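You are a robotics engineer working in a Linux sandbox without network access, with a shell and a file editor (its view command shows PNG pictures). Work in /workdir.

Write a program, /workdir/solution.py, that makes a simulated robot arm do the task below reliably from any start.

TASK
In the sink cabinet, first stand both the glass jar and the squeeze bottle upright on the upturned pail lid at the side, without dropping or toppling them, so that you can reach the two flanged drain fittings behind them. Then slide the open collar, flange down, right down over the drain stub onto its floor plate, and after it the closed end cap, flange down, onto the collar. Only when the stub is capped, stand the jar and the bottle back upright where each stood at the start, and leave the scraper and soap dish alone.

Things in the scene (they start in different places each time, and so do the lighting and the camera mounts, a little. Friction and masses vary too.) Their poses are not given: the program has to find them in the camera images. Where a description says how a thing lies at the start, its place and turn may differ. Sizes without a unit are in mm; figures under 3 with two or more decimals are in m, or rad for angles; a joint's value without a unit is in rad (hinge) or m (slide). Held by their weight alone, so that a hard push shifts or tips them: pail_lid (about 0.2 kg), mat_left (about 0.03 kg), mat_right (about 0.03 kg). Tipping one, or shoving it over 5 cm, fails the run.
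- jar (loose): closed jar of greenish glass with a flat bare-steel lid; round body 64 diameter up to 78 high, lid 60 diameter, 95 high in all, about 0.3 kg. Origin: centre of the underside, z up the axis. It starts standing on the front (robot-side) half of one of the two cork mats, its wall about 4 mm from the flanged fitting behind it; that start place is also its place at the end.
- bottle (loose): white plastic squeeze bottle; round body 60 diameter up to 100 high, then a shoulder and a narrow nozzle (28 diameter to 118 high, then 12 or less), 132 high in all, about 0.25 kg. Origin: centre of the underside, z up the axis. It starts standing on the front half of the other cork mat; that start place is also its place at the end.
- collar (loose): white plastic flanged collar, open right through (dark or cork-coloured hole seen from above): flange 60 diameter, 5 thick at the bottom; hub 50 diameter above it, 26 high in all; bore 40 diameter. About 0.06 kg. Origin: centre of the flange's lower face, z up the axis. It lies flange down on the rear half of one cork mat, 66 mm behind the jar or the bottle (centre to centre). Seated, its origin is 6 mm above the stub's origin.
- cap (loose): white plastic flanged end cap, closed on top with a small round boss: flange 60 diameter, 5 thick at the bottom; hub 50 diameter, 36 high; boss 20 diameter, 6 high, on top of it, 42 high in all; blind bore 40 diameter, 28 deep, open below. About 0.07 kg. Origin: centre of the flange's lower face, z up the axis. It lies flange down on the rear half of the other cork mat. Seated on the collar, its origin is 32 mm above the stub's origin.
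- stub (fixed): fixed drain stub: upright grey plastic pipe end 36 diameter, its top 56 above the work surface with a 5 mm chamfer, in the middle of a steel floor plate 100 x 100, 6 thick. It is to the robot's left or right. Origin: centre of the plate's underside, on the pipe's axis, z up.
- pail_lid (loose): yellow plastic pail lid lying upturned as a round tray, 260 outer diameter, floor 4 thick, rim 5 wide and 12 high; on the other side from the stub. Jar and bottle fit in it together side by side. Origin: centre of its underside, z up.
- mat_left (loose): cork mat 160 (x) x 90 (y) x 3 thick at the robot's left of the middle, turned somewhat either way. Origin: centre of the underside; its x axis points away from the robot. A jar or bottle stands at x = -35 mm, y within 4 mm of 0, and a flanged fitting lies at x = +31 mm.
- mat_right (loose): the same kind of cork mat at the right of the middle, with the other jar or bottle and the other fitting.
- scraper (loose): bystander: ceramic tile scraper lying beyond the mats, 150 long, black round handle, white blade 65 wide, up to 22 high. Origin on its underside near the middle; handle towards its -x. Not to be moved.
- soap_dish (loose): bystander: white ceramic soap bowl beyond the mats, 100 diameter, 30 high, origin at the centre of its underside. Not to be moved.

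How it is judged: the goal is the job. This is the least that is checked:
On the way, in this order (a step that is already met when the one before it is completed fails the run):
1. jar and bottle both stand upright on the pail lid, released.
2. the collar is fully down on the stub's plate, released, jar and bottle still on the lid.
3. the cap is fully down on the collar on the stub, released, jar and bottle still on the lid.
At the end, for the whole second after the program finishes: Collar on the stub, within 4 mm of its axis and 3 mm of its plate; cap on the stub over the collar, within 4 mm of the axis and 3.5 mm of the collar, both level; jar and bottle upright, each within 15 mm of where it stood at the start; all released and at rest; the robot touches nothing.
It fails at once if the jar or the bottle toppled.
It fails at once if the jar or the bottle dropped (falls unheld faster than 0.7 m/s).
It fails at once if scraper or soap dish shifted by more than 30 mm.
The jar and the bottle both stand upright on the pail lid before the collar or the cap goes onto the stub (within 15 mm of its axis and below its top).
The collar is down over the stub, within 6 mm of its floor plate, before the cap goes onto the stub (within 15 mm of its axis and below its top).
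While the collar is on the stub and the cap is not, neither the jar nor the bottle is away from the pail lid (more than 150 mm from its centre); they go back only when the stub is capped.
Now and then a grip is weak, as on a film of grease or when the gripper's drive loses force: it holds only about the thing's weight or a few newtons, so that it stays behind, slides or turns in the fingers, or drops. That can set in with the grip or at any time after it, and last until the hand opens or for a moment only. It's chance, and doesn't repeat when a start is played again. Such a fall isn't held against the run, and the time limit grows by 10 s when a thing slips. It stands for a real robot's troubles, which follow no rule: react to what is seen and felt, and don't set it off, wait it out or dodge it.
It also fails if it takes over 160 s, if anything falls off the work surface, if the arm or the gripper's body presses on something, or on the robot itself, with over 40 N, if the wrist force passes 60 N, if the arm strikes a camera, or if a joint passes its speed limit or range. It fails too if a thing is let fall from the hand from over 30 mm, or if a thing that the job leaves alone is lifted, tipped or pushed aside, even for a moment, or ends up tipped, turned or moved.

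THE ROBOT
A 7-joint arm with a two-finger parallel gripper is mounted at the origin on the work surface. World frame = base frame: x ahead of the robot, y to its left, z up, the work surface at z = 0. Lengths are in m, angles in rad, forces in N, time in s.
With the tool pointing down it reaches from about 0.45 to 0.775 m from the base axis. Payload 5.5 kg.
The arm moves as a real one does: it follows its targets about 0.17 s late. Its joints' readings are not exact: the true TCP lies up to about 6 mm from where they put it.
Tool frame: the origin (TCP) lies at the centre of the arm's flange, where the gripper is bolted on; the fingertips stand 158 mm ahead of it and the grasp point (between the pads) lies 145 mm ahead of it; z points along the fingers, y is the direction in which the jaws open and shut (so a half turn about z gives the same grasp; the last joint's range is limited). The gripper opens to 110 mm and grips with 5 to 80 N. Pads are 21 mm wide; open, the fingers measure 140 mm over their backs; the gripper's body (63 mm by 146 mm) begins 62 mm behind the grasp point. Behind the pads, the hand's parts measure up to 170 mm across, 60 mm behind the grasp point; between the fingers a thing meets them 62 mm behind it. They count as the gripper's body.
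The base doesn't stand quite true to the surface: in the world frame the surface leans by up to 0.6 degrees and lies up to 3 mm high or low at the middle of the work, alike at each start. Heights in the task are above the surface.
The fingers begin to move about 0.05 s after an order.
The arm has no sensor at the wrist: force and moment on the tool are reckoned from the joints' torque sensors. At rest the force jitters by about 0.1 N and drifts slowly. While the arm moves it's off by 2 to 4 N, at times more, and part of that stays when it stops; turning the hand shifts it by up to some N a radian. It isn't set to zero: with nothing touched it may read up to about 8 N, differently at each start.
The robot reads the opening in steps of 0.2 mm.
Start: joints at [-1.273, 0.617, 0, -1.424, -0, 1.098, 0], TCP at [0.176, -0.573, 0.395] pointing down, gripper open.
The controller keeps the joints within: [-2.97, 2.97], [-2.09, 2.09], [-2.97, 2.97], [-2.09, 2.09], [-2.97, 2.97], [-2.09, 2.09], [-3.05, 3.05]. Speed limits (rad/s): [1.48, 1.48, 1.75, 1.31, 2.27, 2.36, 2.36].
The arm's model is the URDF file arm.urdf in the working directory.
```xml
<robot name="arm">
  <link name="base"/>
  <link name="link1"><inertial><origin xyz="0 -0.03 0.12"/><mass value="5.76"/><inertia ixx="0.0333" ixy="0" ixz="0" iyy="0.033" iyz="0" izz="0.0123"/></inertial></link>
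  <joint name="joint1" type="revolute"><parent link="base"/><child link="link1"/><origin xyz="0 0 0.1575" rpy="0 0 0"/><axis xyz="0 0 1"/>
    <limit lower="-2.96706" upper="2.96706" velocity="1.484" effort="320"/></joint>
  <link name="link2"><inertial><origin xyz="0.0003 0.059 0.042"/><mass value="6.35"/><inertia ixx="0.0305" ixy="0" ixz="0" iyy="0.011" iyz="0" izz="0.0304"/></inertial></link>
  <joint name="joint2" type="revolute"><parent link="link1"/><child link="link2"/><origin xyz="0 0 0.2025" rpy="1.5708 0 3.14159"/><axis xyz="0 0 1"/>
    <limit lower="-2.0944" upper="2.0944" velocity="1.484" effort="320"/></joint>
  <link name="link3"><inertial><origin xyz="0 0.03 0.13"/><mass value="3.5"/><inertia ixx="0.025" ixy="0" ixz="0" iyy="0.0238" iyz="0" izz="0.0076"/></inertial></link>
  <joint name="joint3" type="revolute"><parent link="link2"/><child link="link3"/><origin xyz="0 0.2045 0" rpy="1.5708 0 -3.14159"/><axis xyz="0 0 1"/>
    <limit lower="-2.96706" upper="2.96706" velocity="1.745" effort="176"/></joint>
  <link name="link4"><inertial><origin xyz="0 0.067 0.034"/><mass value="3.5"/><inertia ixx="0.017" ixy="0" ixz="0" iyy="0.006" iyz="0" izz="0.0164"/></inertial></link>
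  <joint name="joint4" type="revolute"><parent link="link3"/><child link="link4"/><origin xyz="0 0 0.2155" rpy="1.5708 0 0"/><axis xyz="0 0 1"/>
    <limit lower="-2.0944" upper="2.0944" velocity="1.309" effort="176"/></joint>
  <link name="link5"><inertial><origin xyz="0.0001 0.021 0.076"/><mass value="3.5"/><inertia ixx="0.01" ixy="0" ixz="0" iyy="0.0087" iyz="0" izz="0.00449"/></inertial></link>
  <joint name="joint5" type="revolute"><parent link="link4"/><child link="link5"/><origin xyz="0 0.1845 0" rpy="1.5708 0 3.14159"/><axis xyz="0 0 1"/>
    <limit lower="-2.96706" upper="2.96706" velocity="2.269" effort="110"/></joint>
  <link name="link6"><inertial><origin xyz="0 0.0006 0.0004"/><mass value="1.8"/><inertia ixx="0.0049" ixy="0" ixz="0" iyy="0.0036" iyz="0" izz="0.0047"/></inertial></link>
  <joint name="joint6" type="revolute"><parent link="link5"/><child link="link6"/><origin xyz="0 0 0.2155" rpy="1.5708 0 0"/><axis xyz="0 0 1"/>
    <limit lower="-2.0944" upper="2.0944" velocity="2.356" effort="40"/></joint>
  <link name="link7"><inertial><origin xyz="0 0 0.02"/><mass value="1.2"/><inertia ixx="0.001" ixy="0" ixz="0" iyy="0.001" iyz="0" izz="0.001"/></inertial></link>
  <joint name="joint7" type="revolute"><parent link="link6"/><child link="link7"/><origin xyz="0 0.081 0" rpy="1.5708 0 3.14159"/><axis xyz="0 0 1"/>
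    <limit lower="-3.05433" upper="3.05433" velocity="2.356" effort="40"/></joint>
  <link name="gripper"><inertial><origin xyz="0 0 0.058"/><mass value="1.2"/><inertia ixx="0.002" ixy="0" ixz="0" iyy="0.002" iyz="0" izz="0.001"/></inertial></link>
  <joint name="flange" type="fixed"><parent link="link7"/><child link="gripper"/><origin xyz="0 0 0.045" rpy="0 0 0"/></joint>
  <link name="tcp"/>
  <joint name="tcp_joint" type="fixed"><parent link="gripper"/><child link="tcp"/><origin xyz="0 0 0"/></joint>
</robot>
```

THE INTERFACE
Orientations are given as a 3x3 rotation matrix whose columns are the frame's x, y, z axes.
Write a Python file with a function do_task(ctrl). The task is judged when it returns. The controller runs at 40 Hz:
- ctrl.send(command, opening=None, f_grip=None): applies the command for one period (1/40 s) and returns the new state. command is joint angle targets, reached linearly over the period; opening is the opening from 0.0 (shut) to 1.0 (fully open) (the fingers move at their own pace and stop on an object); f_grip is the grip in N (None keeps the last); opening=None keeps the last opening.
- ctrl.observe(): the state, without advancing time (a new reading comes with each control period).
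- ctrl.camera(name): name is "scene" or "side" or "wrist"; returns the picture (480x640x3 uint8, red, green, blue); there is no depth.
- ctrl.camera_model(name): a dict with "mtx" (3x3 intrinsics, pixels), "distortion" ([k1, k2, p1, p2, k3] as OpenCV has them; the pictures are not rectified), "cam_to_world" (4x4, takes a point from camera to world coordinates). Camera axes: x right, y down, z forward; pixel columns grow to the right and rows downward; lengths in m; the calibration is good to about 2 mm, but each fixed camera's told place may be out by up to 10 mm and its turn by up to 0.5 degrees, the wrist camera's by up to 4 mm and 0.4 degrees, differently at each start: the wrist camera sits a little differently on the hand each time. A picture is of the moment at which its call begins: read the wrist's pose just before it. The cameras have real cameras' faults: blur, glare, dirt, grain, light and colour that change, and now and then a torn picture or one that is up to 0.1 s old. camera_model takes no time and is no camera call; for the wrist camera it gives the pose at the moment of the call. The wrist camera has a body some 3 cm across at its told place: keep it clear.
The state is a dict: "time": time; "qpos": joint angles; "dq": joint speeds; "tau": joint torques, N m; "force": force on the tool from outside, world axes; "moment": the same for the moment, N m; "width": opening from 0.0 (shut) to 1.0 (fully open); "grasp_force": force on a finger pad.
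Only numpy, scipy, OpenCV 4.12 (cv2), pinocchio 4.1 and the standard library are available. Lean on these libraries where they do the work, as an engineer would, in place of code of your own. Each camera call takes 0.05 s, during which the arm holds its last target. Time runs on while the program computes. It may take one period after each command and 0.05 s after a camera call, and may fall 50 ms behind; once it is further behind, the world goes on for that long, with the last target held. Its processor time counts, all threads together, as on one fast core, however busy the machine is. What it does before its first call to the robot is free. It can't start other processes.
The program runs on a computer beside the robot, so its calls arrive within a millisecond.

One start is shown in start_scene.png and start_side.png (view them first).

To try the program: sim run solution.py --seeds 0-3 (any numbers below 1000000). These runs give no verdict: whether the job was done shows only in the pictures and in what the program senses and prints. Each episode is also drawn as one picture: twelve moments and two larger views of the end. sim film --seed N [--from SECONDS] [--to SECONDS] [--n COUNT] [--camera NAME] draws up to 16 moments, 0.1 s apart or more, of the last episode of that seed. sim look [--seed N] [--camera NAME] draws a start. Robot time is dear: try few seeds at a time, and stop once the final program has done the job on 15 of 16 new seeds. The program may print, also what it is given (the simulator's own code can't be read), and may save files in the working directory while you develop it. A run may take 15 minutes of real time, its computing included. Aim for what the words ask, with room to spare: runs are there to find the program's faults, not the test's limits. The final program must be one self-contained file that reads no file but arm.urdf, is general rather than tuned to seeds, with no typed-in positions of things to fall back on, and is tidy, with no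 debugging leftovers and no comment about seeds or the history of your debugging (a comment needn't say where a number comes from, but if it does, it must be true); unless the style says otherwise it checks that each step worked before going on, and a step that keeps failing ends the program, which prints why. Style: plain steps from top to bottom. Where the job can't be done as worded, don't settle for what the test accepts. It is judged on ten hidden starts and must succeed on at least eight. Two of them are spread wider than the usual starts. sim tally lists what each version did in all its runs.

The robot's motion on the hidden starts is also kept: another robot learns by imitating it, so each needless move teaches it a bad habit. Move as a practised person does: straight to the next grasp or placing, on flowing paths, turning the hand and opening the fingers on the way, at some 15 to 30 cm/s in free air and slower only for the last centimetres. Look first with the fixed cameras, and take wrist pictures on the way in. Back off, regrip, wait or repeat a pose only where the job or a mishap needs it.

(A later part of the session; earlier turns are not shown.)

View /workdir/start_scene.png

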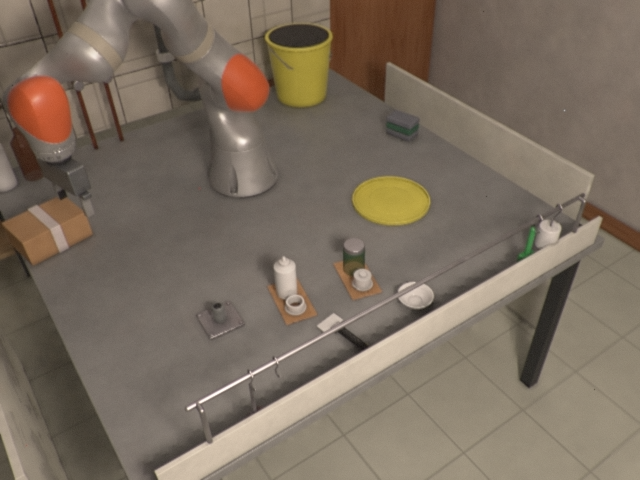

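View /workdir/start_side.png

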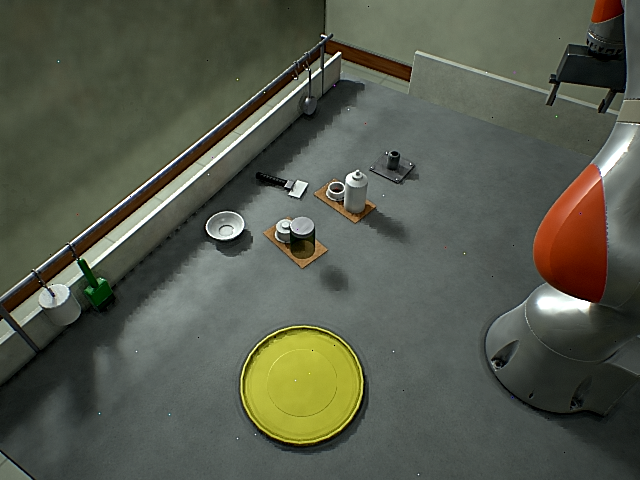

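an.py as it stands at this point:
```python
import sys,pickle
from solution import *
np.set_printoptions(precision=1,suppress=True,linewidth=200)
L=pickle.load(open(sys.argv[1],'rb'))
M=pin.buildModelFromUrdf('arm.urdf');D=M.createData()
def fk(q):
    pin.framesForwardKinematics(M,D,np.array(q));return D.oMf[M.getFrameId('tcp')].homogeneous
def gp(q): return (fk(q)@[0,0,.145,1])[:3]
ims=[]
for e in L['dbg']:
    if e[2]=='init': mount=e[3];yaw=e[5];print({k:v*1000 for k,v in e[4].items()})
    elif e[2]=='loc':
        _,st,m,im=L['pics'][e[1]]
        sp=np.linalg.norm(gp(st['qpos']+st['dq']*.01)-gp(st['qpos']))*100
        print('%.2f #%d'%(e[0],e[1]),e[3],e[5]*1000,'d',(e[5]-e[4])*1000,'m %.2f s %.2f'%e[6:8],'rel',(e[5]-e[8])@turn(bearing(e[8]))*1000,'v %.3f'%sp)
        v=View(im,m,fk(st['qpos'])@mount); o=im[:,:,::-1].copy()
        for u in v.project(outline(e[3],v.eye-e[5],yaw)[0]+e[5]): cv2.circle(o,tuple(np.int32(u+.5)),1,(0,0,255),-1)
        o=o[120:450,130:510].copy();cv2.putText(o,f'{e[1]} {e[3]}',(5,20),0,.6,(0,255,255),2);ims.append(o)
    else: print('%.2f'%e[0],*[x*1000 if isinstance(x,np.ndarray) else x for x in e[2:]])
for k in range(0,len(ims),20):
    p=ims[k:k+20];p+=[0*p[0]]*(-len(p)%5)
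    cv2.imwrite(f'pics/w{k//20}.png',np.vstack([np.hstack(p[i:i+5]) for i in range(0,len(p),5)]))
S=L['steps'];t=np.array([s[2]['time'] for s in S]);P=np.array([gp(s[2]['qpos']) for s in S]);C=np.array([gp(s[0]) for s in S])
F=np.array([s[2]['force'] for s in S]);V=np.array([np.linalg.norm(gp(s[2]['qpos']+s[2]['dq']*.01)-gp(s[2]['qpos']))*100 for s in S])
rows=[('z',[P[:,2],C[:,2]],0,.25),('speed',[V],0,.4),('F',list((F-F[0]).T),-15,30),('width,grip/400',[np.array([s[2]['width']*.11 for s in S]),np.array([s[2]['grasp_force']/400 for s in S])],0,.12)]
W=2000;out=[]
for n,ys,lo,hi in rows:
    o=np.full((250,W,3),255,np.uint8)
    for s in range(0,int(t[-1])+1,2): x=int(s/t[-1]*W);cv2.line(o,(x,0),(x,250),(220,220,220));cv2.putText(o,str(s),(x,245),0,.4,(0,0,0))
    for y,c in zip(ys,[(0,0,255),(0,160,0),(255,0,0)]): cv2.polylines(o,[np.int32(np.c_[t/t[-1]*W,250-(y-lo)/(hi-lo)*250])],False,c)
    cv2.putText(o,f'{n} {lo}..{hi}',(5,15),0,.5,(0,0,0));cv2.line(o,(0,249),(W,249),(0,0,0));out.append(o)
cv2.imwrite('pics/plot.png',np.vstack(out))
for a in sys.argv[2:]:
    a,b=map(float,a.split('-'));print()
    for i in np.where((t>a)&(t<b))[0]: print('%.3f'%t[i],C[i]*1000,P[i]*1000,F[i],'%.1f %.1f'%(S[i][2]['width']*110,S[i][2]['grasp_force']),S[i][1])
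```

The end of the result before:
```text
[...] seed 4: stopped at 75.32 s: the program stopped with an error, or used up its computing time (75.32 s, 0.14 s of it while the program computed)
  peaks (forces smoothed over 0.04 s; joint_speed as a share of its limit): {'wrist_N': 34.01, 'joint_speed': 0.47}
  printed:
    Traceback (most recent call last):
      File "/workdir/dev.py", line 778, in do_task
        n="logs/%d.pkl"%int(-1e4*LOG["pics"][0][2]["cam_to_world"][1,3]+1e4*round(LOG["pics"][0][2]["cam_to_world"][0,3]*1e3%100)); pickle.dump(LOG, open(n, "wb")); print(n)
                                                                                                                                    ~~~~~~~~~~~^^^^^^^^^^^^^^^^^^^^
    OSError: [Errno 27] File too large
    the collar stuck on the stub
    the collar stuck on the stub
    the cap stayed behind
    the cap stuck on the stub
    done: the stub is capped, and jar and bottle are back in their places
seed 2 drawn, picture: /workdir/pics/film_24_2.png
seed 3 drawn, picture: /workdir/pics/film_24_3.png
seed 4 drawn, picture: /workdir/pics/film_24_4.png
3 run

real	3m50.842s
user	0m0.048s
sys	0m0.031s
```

```bash
cd /workdir; ls -lat logs; python - <<'E'
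h=open('hook.py').read()
h=h.replace('        n="logs/','        LOG["pics"]=[(a,b,c,cv2.imencode(".jpg",d,[1,97])[1]) for a,b,c,d in LOG["pics"]]\n        n="logs/')
open('hook.py','w').write(h)
a=open('an.py').read()
a=a.replace("M=pin.build","L['pics']=[(a,b,c,cv2.imdecode(d,1)) for a,b,c,d in L['pics']]\nM=pin.build")
open('an.py','w').write(a)
import pickle,glob,os,cv2,numpy as np
for f in sorted(glob.glob('logs/[0-9]*.pkl'),key=os.path.getmtime):
    u=pickle._Unpickler(open(f,'rb'))
    try:u.load()
    except Exception as e: pass
    vals=list(u.memo.values())
    steps=[v for v in vals if isinstance(v,list) and len(v)>500][0]
    pics=[v for v in vals if isinstance(v,tuple) and len(v)==4 and isinstance(v[0],str) and v[0] in('scene','wrist')]
    print(f,len(steps),len(pics),pics[-1][1]['time'])
    pickle.dump({'steps':steps,'pics':[(a,b,c,cv2.imencode('.jpg',d,[1,97])[1]) for a,b,c,d in pics],'dbg':[]},open(f.replace('logs/','logs/r'),'wb'))
E
```

View /workdir/pics/film_24_4.png

```text
total 278024
-rw-r--r-- 1 agent agent 67108864 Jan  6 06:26 247422.pkl
drwxr-xr-x 2 agent agent     4096 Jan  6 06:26 .
-rw-r--r-- 1 agent agent 67108864 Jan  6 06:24 267661.pkl
-rw-r--r-- 1 agent agent 67108864 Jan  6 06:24 267515.pkl
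drwxr-xr-x 5 agent agent     4096 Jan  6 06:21 ..
-rw-r--r-- 1 agent agent 41676841 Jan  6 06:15 a1.pkl
-rw-r--r-- 1 agent agent 41676841 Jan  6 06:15 last.pkl
logs/267515.pkl 1775 71 46.9333
logs/267661.pkl 1906 71 41.275
logs/247422.pkl 2741 71 39.9917
```

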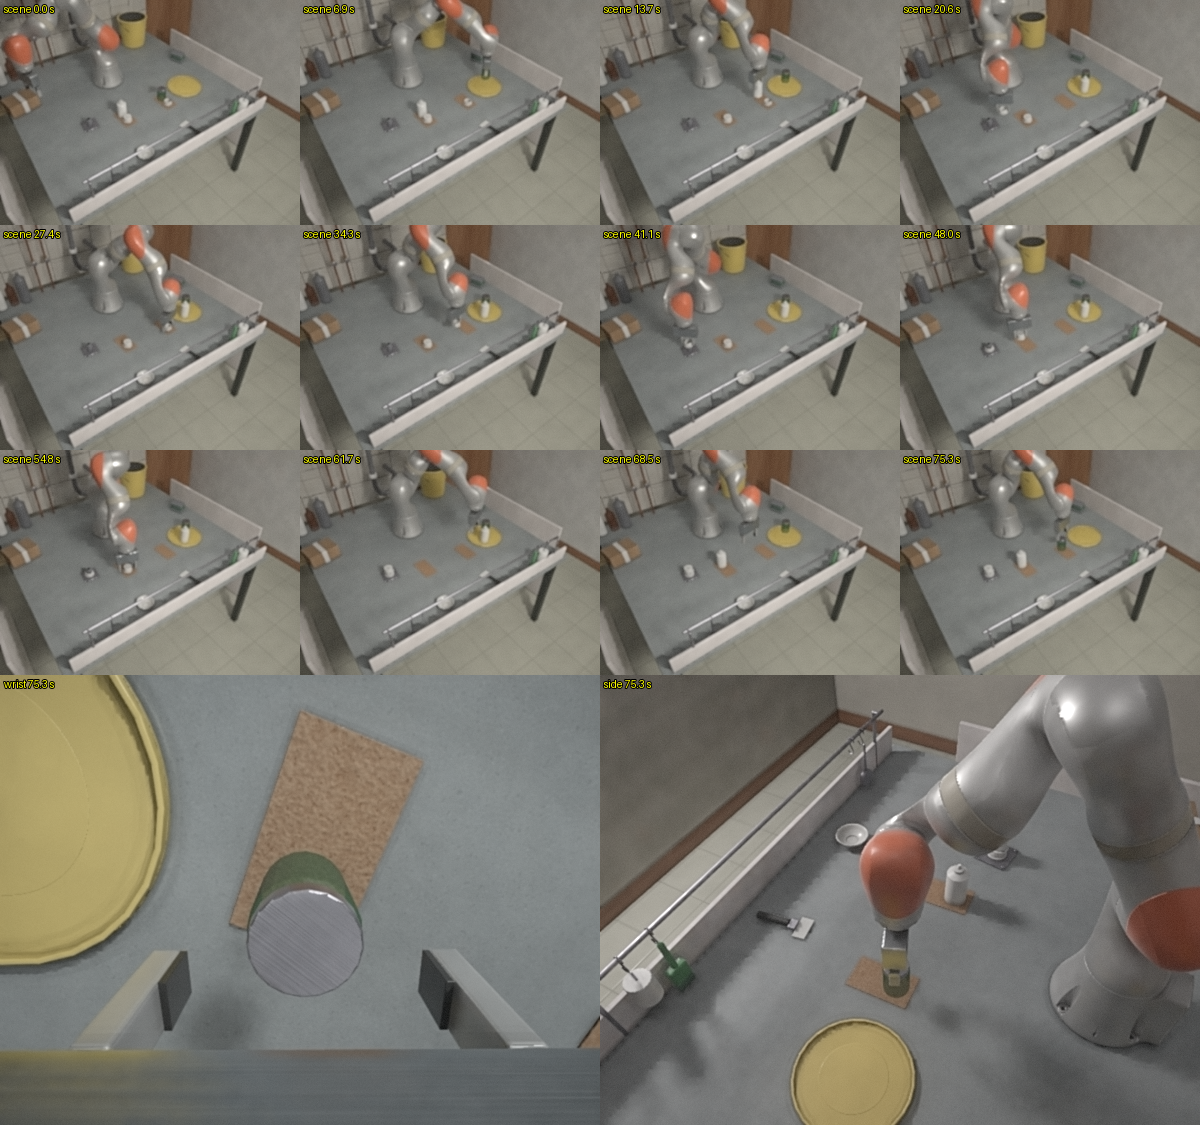

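```bash
cd /workdir; cat > replay.py <<'E'
import sys,pickle,cv2,numpy as np,solution as S
L=pickle.load(open(sys.argv[1],'rb'));L['dbg']=[]
class C:
    i=0;k=0;st=L['pics'][0][1]
    def observe(s): return s.st
    def camera_model(s,n): return [p for p in L['pics'] if p[0]==n][0][2]
    def camera(s,n): s.k+=1; return cv2.imdecode(L['pics'][s.k-1][3],1)
    def send(s,*a): s.i+=1; s.st=L['steps'][s.i-1][2]; return s.st
c=C()
S.dbg=lambda *a: L['dbg'].append((c.st['time'],c.k-1)+a)
try:S.do_task(c)
except IndexError: pass
pickle.dump(L,open('logs/replay.pkl','wb'))
E
python replay.py logs/r247422.pkl; python an.py logs/replay.pkl 21.5-23.3| cut -c1-150
```

View /workdir/pics/plot.png

View /workdir/pics/w1.png

```text
the jar is not where it was expected
stopped: the jar is nowhere to be seen standing upright
0.00 survey {'lid': 0.9303617477416992, 'jar': 0.6299605965614319, 'bottle': 0.4818177819252014, 'collar': 0.7315787076950073, 'cap': 0.57742017507553
{'lid': array([414., 432.,   0.]), 'jar': array([434.4, 195.1,   3. ]), 'bottle': array([ 412.4, -124.9,    3. ]), 'collar': array([498., 204.,   3.])
3.49 #4 jar [435.6 216.8 -13.6] d [  1.3  21.7 -16.6] m 0.83 s 0.00 rel [  19.2  112.  -201.2] v 0.351
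3.59 #5 jar [437.3 215.6 -14.3] d [ 1.6 -1.3 -0.7] m 0.80 s 0.00 rel [  20.6   81.7 -187.8] v 0.289
3.64 #6 jar [447.2 230.8 -12.3] d [10.  15.2  2. ] m 0.18 s 0.00 rel [  33.9   79.7 -178.7] v 0.023
3.69 #7 jar [479.3 216.7 -13.9] d [42.1  1.1  0.4] m 0.06 s 0.00 rel [  57.4   42.2 -172.8] v 0.118
3.74 #8 jar [398.5 250.8 -15.1] d [-38.8  35.2  -0.8] m 0.16 s 0.00 rel [  -9.    91.1 -166.9] v 0.154
3.79 #9 jar [393.  242.7 -16.5] d [-44.3  27.1  -2.2] m 0.31 s 0.00 rel [ -19.3   77.9 -162. ] v 0.194
3.84 #10 jar [443.2 182.2 -14.9] d [  6.  -33.4  -0.6] m 0.16 s 0.00 rel [   1.6   -2.6 -154.8] v 0.270
3.89 #11 jar [447.1 190.6  -5.9] d [  9.8 -24.9   8.4] m 0.29 s 0.00 rel [   6.3    0.1 -140.2] v 0.276
3.94 mishap the jar is not where it was expected
4.42 #12 jar [451.1 199.7 -14.6] d [ 13.8 -15.8  -0.4] m 0.09 s 0.00 rel [ 10.3   1.5 -79.1] v 0.004
5.09 #13 jar [540.1 140.9 -20.8] d [ 0.8 -2.6 -6.5] m 0.41 s 0.00 rel [ 68.3 -88.1 -89.3] v 0.299
6.22 #14 jar [415.3 201.6 -14.3] d [0. 0. 0.] m 0.00 s 0.00 rel [ -94.7 -122.6 -137.3] v 0.245

21.517 [ 381.8 -344.5   68.1] [ 381.8 -344.4   77.6] [-2.7 -0.7  0.1] 50.3 10.0 0.0
21.542 [ 381.8 -344.5   66.6] [ 381.8 -344.4   76.1] [-3.1 -0.8  0.1] 50.3 10.0 0.0
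21.567 [ 381.8 -344.5   65.2] [ 381.8 -344.4   74.7] [-2.8 -0.6  0.6] 50.3 10.0 0.0
21.592 [ 381.8 -344.5   63.7] [ 381.8 -344.4   73.2] [-2.9 -0.4  0.7] 50.3 10.0 0.0
21.617 [ 381.8 -344.5   62.2] [ 381.8 -344.5   71.8] [-2.7 -0.4  0.2] 50.3 10.0 0.0
21.642 [ 381.8 -344.5   60.7] [ 381.8 -344.5   70.3] [-2.6 -0.2  0.6] 50.3 10.0 0.0
21.667 [ 381.8 -344.5   59.2] [ 381.8 -344.5   68.8] [-2.4 -0.   1.1] 50.3 10.0 0.0
21.692 [ 381.8 -344.5   57.8] [ 381.9 -344.5   67.4] [ 1.8  4.1 11.8] 50.3 10.0 0.0
21.717 [ 381.8 -344.5   67.9] [ 382.1 -344.4   66. ] [5.  5.5 4.4] 50.3 10.0 0.0
21.742 [ 381.8 -344.5   67.9] [ 382.3 -344.3   64.8] [ 6.7  4.7 -2.9] 50.3 10.0 0.0
21.767 [ 381.8 -344.5   67.9] [ 382.3 -344.1   64.2] [ 7.6  5.4 -4. ] 50.5 10.0 0.0
21.792 [ 381.8 -344.5   67.9] [ 382.3 -344.    64.3] [ 7.5  5.6 -2.7] 50.5 10.0 0.0
21.817 [ 381.8 -344.5   67.9] [ 382.3 -344.    64.8] [ 6.7  5.2 -1.7] 50.3 10.0 0.0
21.842 [ 381.8 -344.5   67.9] [ 382.3 -344.    65.3] [ 5.8  4.9 -1.3] 50.3 10.0 0.0
21.917 [ 381.8 -344.5   67.9] [ 382.3 -344.1   66.6] [ 3.6  3.3 -0.9] 50.3 10.0 0.0
21.942 [ 381.8 -344.5   67.9] [ 382.2 -344.2   66.9] [-0.   1.3  1.3] 50.3 10.0 0.0
21.967 [ 381.8 -344.5   67.9] [ 382.1 -344.3   67.1] [-0.6  0.5  1.6] 50.3 10.0 0.0
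21.992 [ 381.8 -344.5   67.9] [ 382.  -344.4   67.3] [-0.7  0.5  1.2] 50.3 10.0 0.0
22.017 [ 381.8 -344.5   67.9] [ 381.9 -344.4   67.5] [-0.7  0.5  1. ] 50.3 10.0 0.0
22.042 [ 381.8 -344.5   67.9] [ 381.9 -344.4   67.6] [-0.8  0.4  0.8] 50.3 10.0 0.0
22.067 [ 381.8 -344.5   67.9] [ 381.9 -344.4   67.6] [-0.9  0.2  0.6] 50.3 10.0 0.0
22.092 [ 381.8 -344.5   67.9] [ 381.9 -344.4   67.7] [-0.9  0.1  0.5] 50.3 10.0 0.0
22.117 [ 381.8 -344.5   67.9] [ 381.9 -344.4   67.7] [-1.   0.1  0.4] 50.3 10.0 0.0
22.142 [ 381.8 -344.5   67.9] [ 381.9 -344.5   67.8] [-1.1 -0.   0.3] 50.3 10.0 0.0
22.217 [ 381.8 -344.5   67.9] [ 381.8 -344.5   67.8] [-1.1  0.   0.3] 50.3 10.0 0.0
22.242 [ 381.8 -344.5   68. ] [ 381.8 -344.5   67.9] [-1.2  0.   0.4] 50.3 10.0 0.0
22.267 [ 381.8 -344.5   68.3] [ 381.8 -344.5   67.9] [-1.1 -0.   0.3] 50.3 10.0 0.0
22.292 [ 381.8 -344.5   68.7] [ 381.8 -344.5   67.9] [-1.2 -0.1  0.2] 50.3 10.0 0.0
22.317 [ 381.8 -344.5   69.5] [ 381.8 -344.5   67.9] [-1.3 -0.1  0.1] 50.3 10.0 0.0
22.342 [ 381.8 -344.5   70.6] [ 381.8 -344.4   68. ] [-1.4 -0.2 -0.2] 50.3 10.0 0.0
22.367 [ 381.8 -344.5   72. ] [ 381.8 -344.4   68.2] [-1.4 -0.2 -0.4] 50.3 10.0 0.0
22.392 [ 381.8 -344.5   73.5] [ 381.8 -344.4   68.6] [-1.6 -0.2 -0.6] 50.3 10.0 0.0
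22.417 [ 381.8 -344.5   75.2] [ 381.7 -344.4   69. ] [-1.7 -0.3 -0.9] 50.3 10.0 0.0
22.442 [ 381.8 -344.5   76.9] [ 381.7 -344.4   69.7] [-1.7 -0.2 -1.2] 50.3 10.0 0.0
22.467 [ 381.8 -344.5   78.4] [ 381.7 -344.4   70.5] [-1.9 -0.4 -1.2] 50.3 10.0 0.0
22.492 [ 381.8 -344.5   79.8] [ 381.7 -344.4   71.5] [-1.9 -0.5 -1. ] 50.3 10.0 0.0
22.517 [ 381.8 -344.5   80.9] [ 381.7 -344.4   72.7] [-1.8 -0.6 -1.1] 50.3 10.0 0.0
22.542 [ 381.8 -344.5   81.6] [ 381.7 -344.4   73.9] [-1.9 -0.4 -1.1] 50.3 10.0 0.0
22.567 [ 381.8 -344.5   82.1] [ 381.8 -344.5   75.1] [-1.9 -0.7 -0.7] 50.3 10.0 0.0
22.592 [ 381.8 -344.5   82.4] [ 381.8 -344.5   76.4] [-1.8 -0.9 -0.7] 50.3 10.0 0.0
22.617 [ 381.8 -344.5   82.5] [ 381.8 -344.5   77.5] [-1.8 -1.1 -0.8] 50.3 10.0 0.0
22.642 [ 381.8 -344.5   82.5] [ 381.8 -344.5   78.5] [-1.9 -0.8 -1. ] 50.3 10.0 0.0
22.667 [ 381.8 -344.5   82.5] [ 381.8 -344.5   79.3] [-1.8 -0.8 -0.8] 50.3 10.0 0.0
22.692 [ 381.8 -344.4   82.5] [ 381.8 -344.5   80. ] [-1.6 -0.9 -1. ] 50.3 10.0 0.0
22.717 [ 381.8 -344.3   82.5] [ 381.8 -344.5   80.6] [-1.6 -1.1 -0.9] 50.3 10.0 0.0
22.742 [ 381.9 -344.    82.5] [ 381.8 -344.5   81. ] [-1.6 -1.  -1.2] 50.3 10.0 0.0
22.767 [ 382.  -343.5   82.5] [ 381.9 -344.5   81.4] [-1.8 -0.9 -1.1] 50.3 10.0 0.0
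22.792 [ 382.2 -342.6   82.5] [ 381.9 -344.4   81.6] [-1.7 -1.  -1.4] 50.3 10.0 0.0
22.817 [ 382.5 -341.4   82.5] [ 381.9 -344.3   81.8] [-1.6 -1.3 -1.4] 50.3 10.0 0.0
22.842 [ 382.9 -339.8   82.5] [ 381.9 -344.1   82. ] [-1.7 -1.6 -1.6] 50.3 10.0 0.0
22.867 [ 383.4 -337.6   82.5] [ 382.  -343.7   82.1] [-1.7 -2.2 -1.5] 50.3 10.0 0.0
22.892 [ 384.  -334.9   82.5] [ 382.1 -343.2   82.2] [-1.5 -2.4 -1.2] 50.3 10.0 0.0
22.917 [ 384.8 -331.7   82.5] [ 382.2 -342.3   82.3] [-1.4 -2.5 -1.5] 50.3 10.0 0.0
22.942 [ 385.7 -327.8   82.5] [ 382.5 -341.2   82.3] [-1.5 -3.3 -1.4] 50.3 10.0 0.0
22.967 [ 386.7 -323.4   82.5] [ 382.8 -339.8   82.3] [-1.5 -3.7 -1.3] 50.3 10.0 0.0
22.992 [ 387.9 -318.6   82.5] [ 383.3 -338.    82.4] [-1.8 -3.4 -1.2] 50.3 10.0 0.0
23.017 [ 389.1 -313.2   82.5] [ 383.9 -335.7   82.4] [-1.7 -3.6 -0.7] 50.3 10.0 0.0
23.042 [ 390.5 -307.5   82.5] [ 384.5 -333.    82.4] [-1.6 -3.5 -0. ] 50.3 10.0 0.0
23.067 [ 391.9 -301.5   82.5] [ 385.3 -329.8   82.4] [-1.4 -4.1 -0.1] 50.3 10.0 0.0
23.092 [ 393.4 -295.3   82.5] [ 386.2 -326.1   82.4] [-1.7 -4.4 -0.1] 50.3 10.0 0.0
23.117 [ 394.9 -288.9   82.5] [ 387.2 -322.1   82.5] [-2.4 -3.9 -0.5] 50.3 10.0 0.0
23.142 [ 396.4 -282.4   82.5] [ 388.3 -317.5   82.5] [-3.2 -4.  -0.5] 50.3 10.0 0.0
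23.167 [ 397.9 -275.9   82.5] [ 389.6 -312.6   82.5] [-2.5 -4.3 -0.8] 50.3 10.0 0.0
23.192 [ 399.5 -269.3   82.5] [ 390.8 -307.4   82.5] [-2.2 -4.  -0.3] 50.3 10.0 0.0
23.217 [ 401.  -262.8   82.5] [ 392.2 -301.9   82.5] [-1.5 -3.6  0.5] 50.3 10.0 0.0
23.242 [ 402.5 -256.3   82.5] [ 393.6 -296.2   82.5] [-2.2 -3.8  0.6] 50.3 10.0 0.0
23.267 [ 404.1 -249.7   82.5] [ 395.1 -290.3   82.5] [-1.9 -3.6 -0.1] 50.3 10.0 0.0
23.292 [ 405.6 -243.2   82.5] [ 396.6 -284.2   82.5] [-2.3 -3.2  0.1] 50.3 10.0 0.0
```

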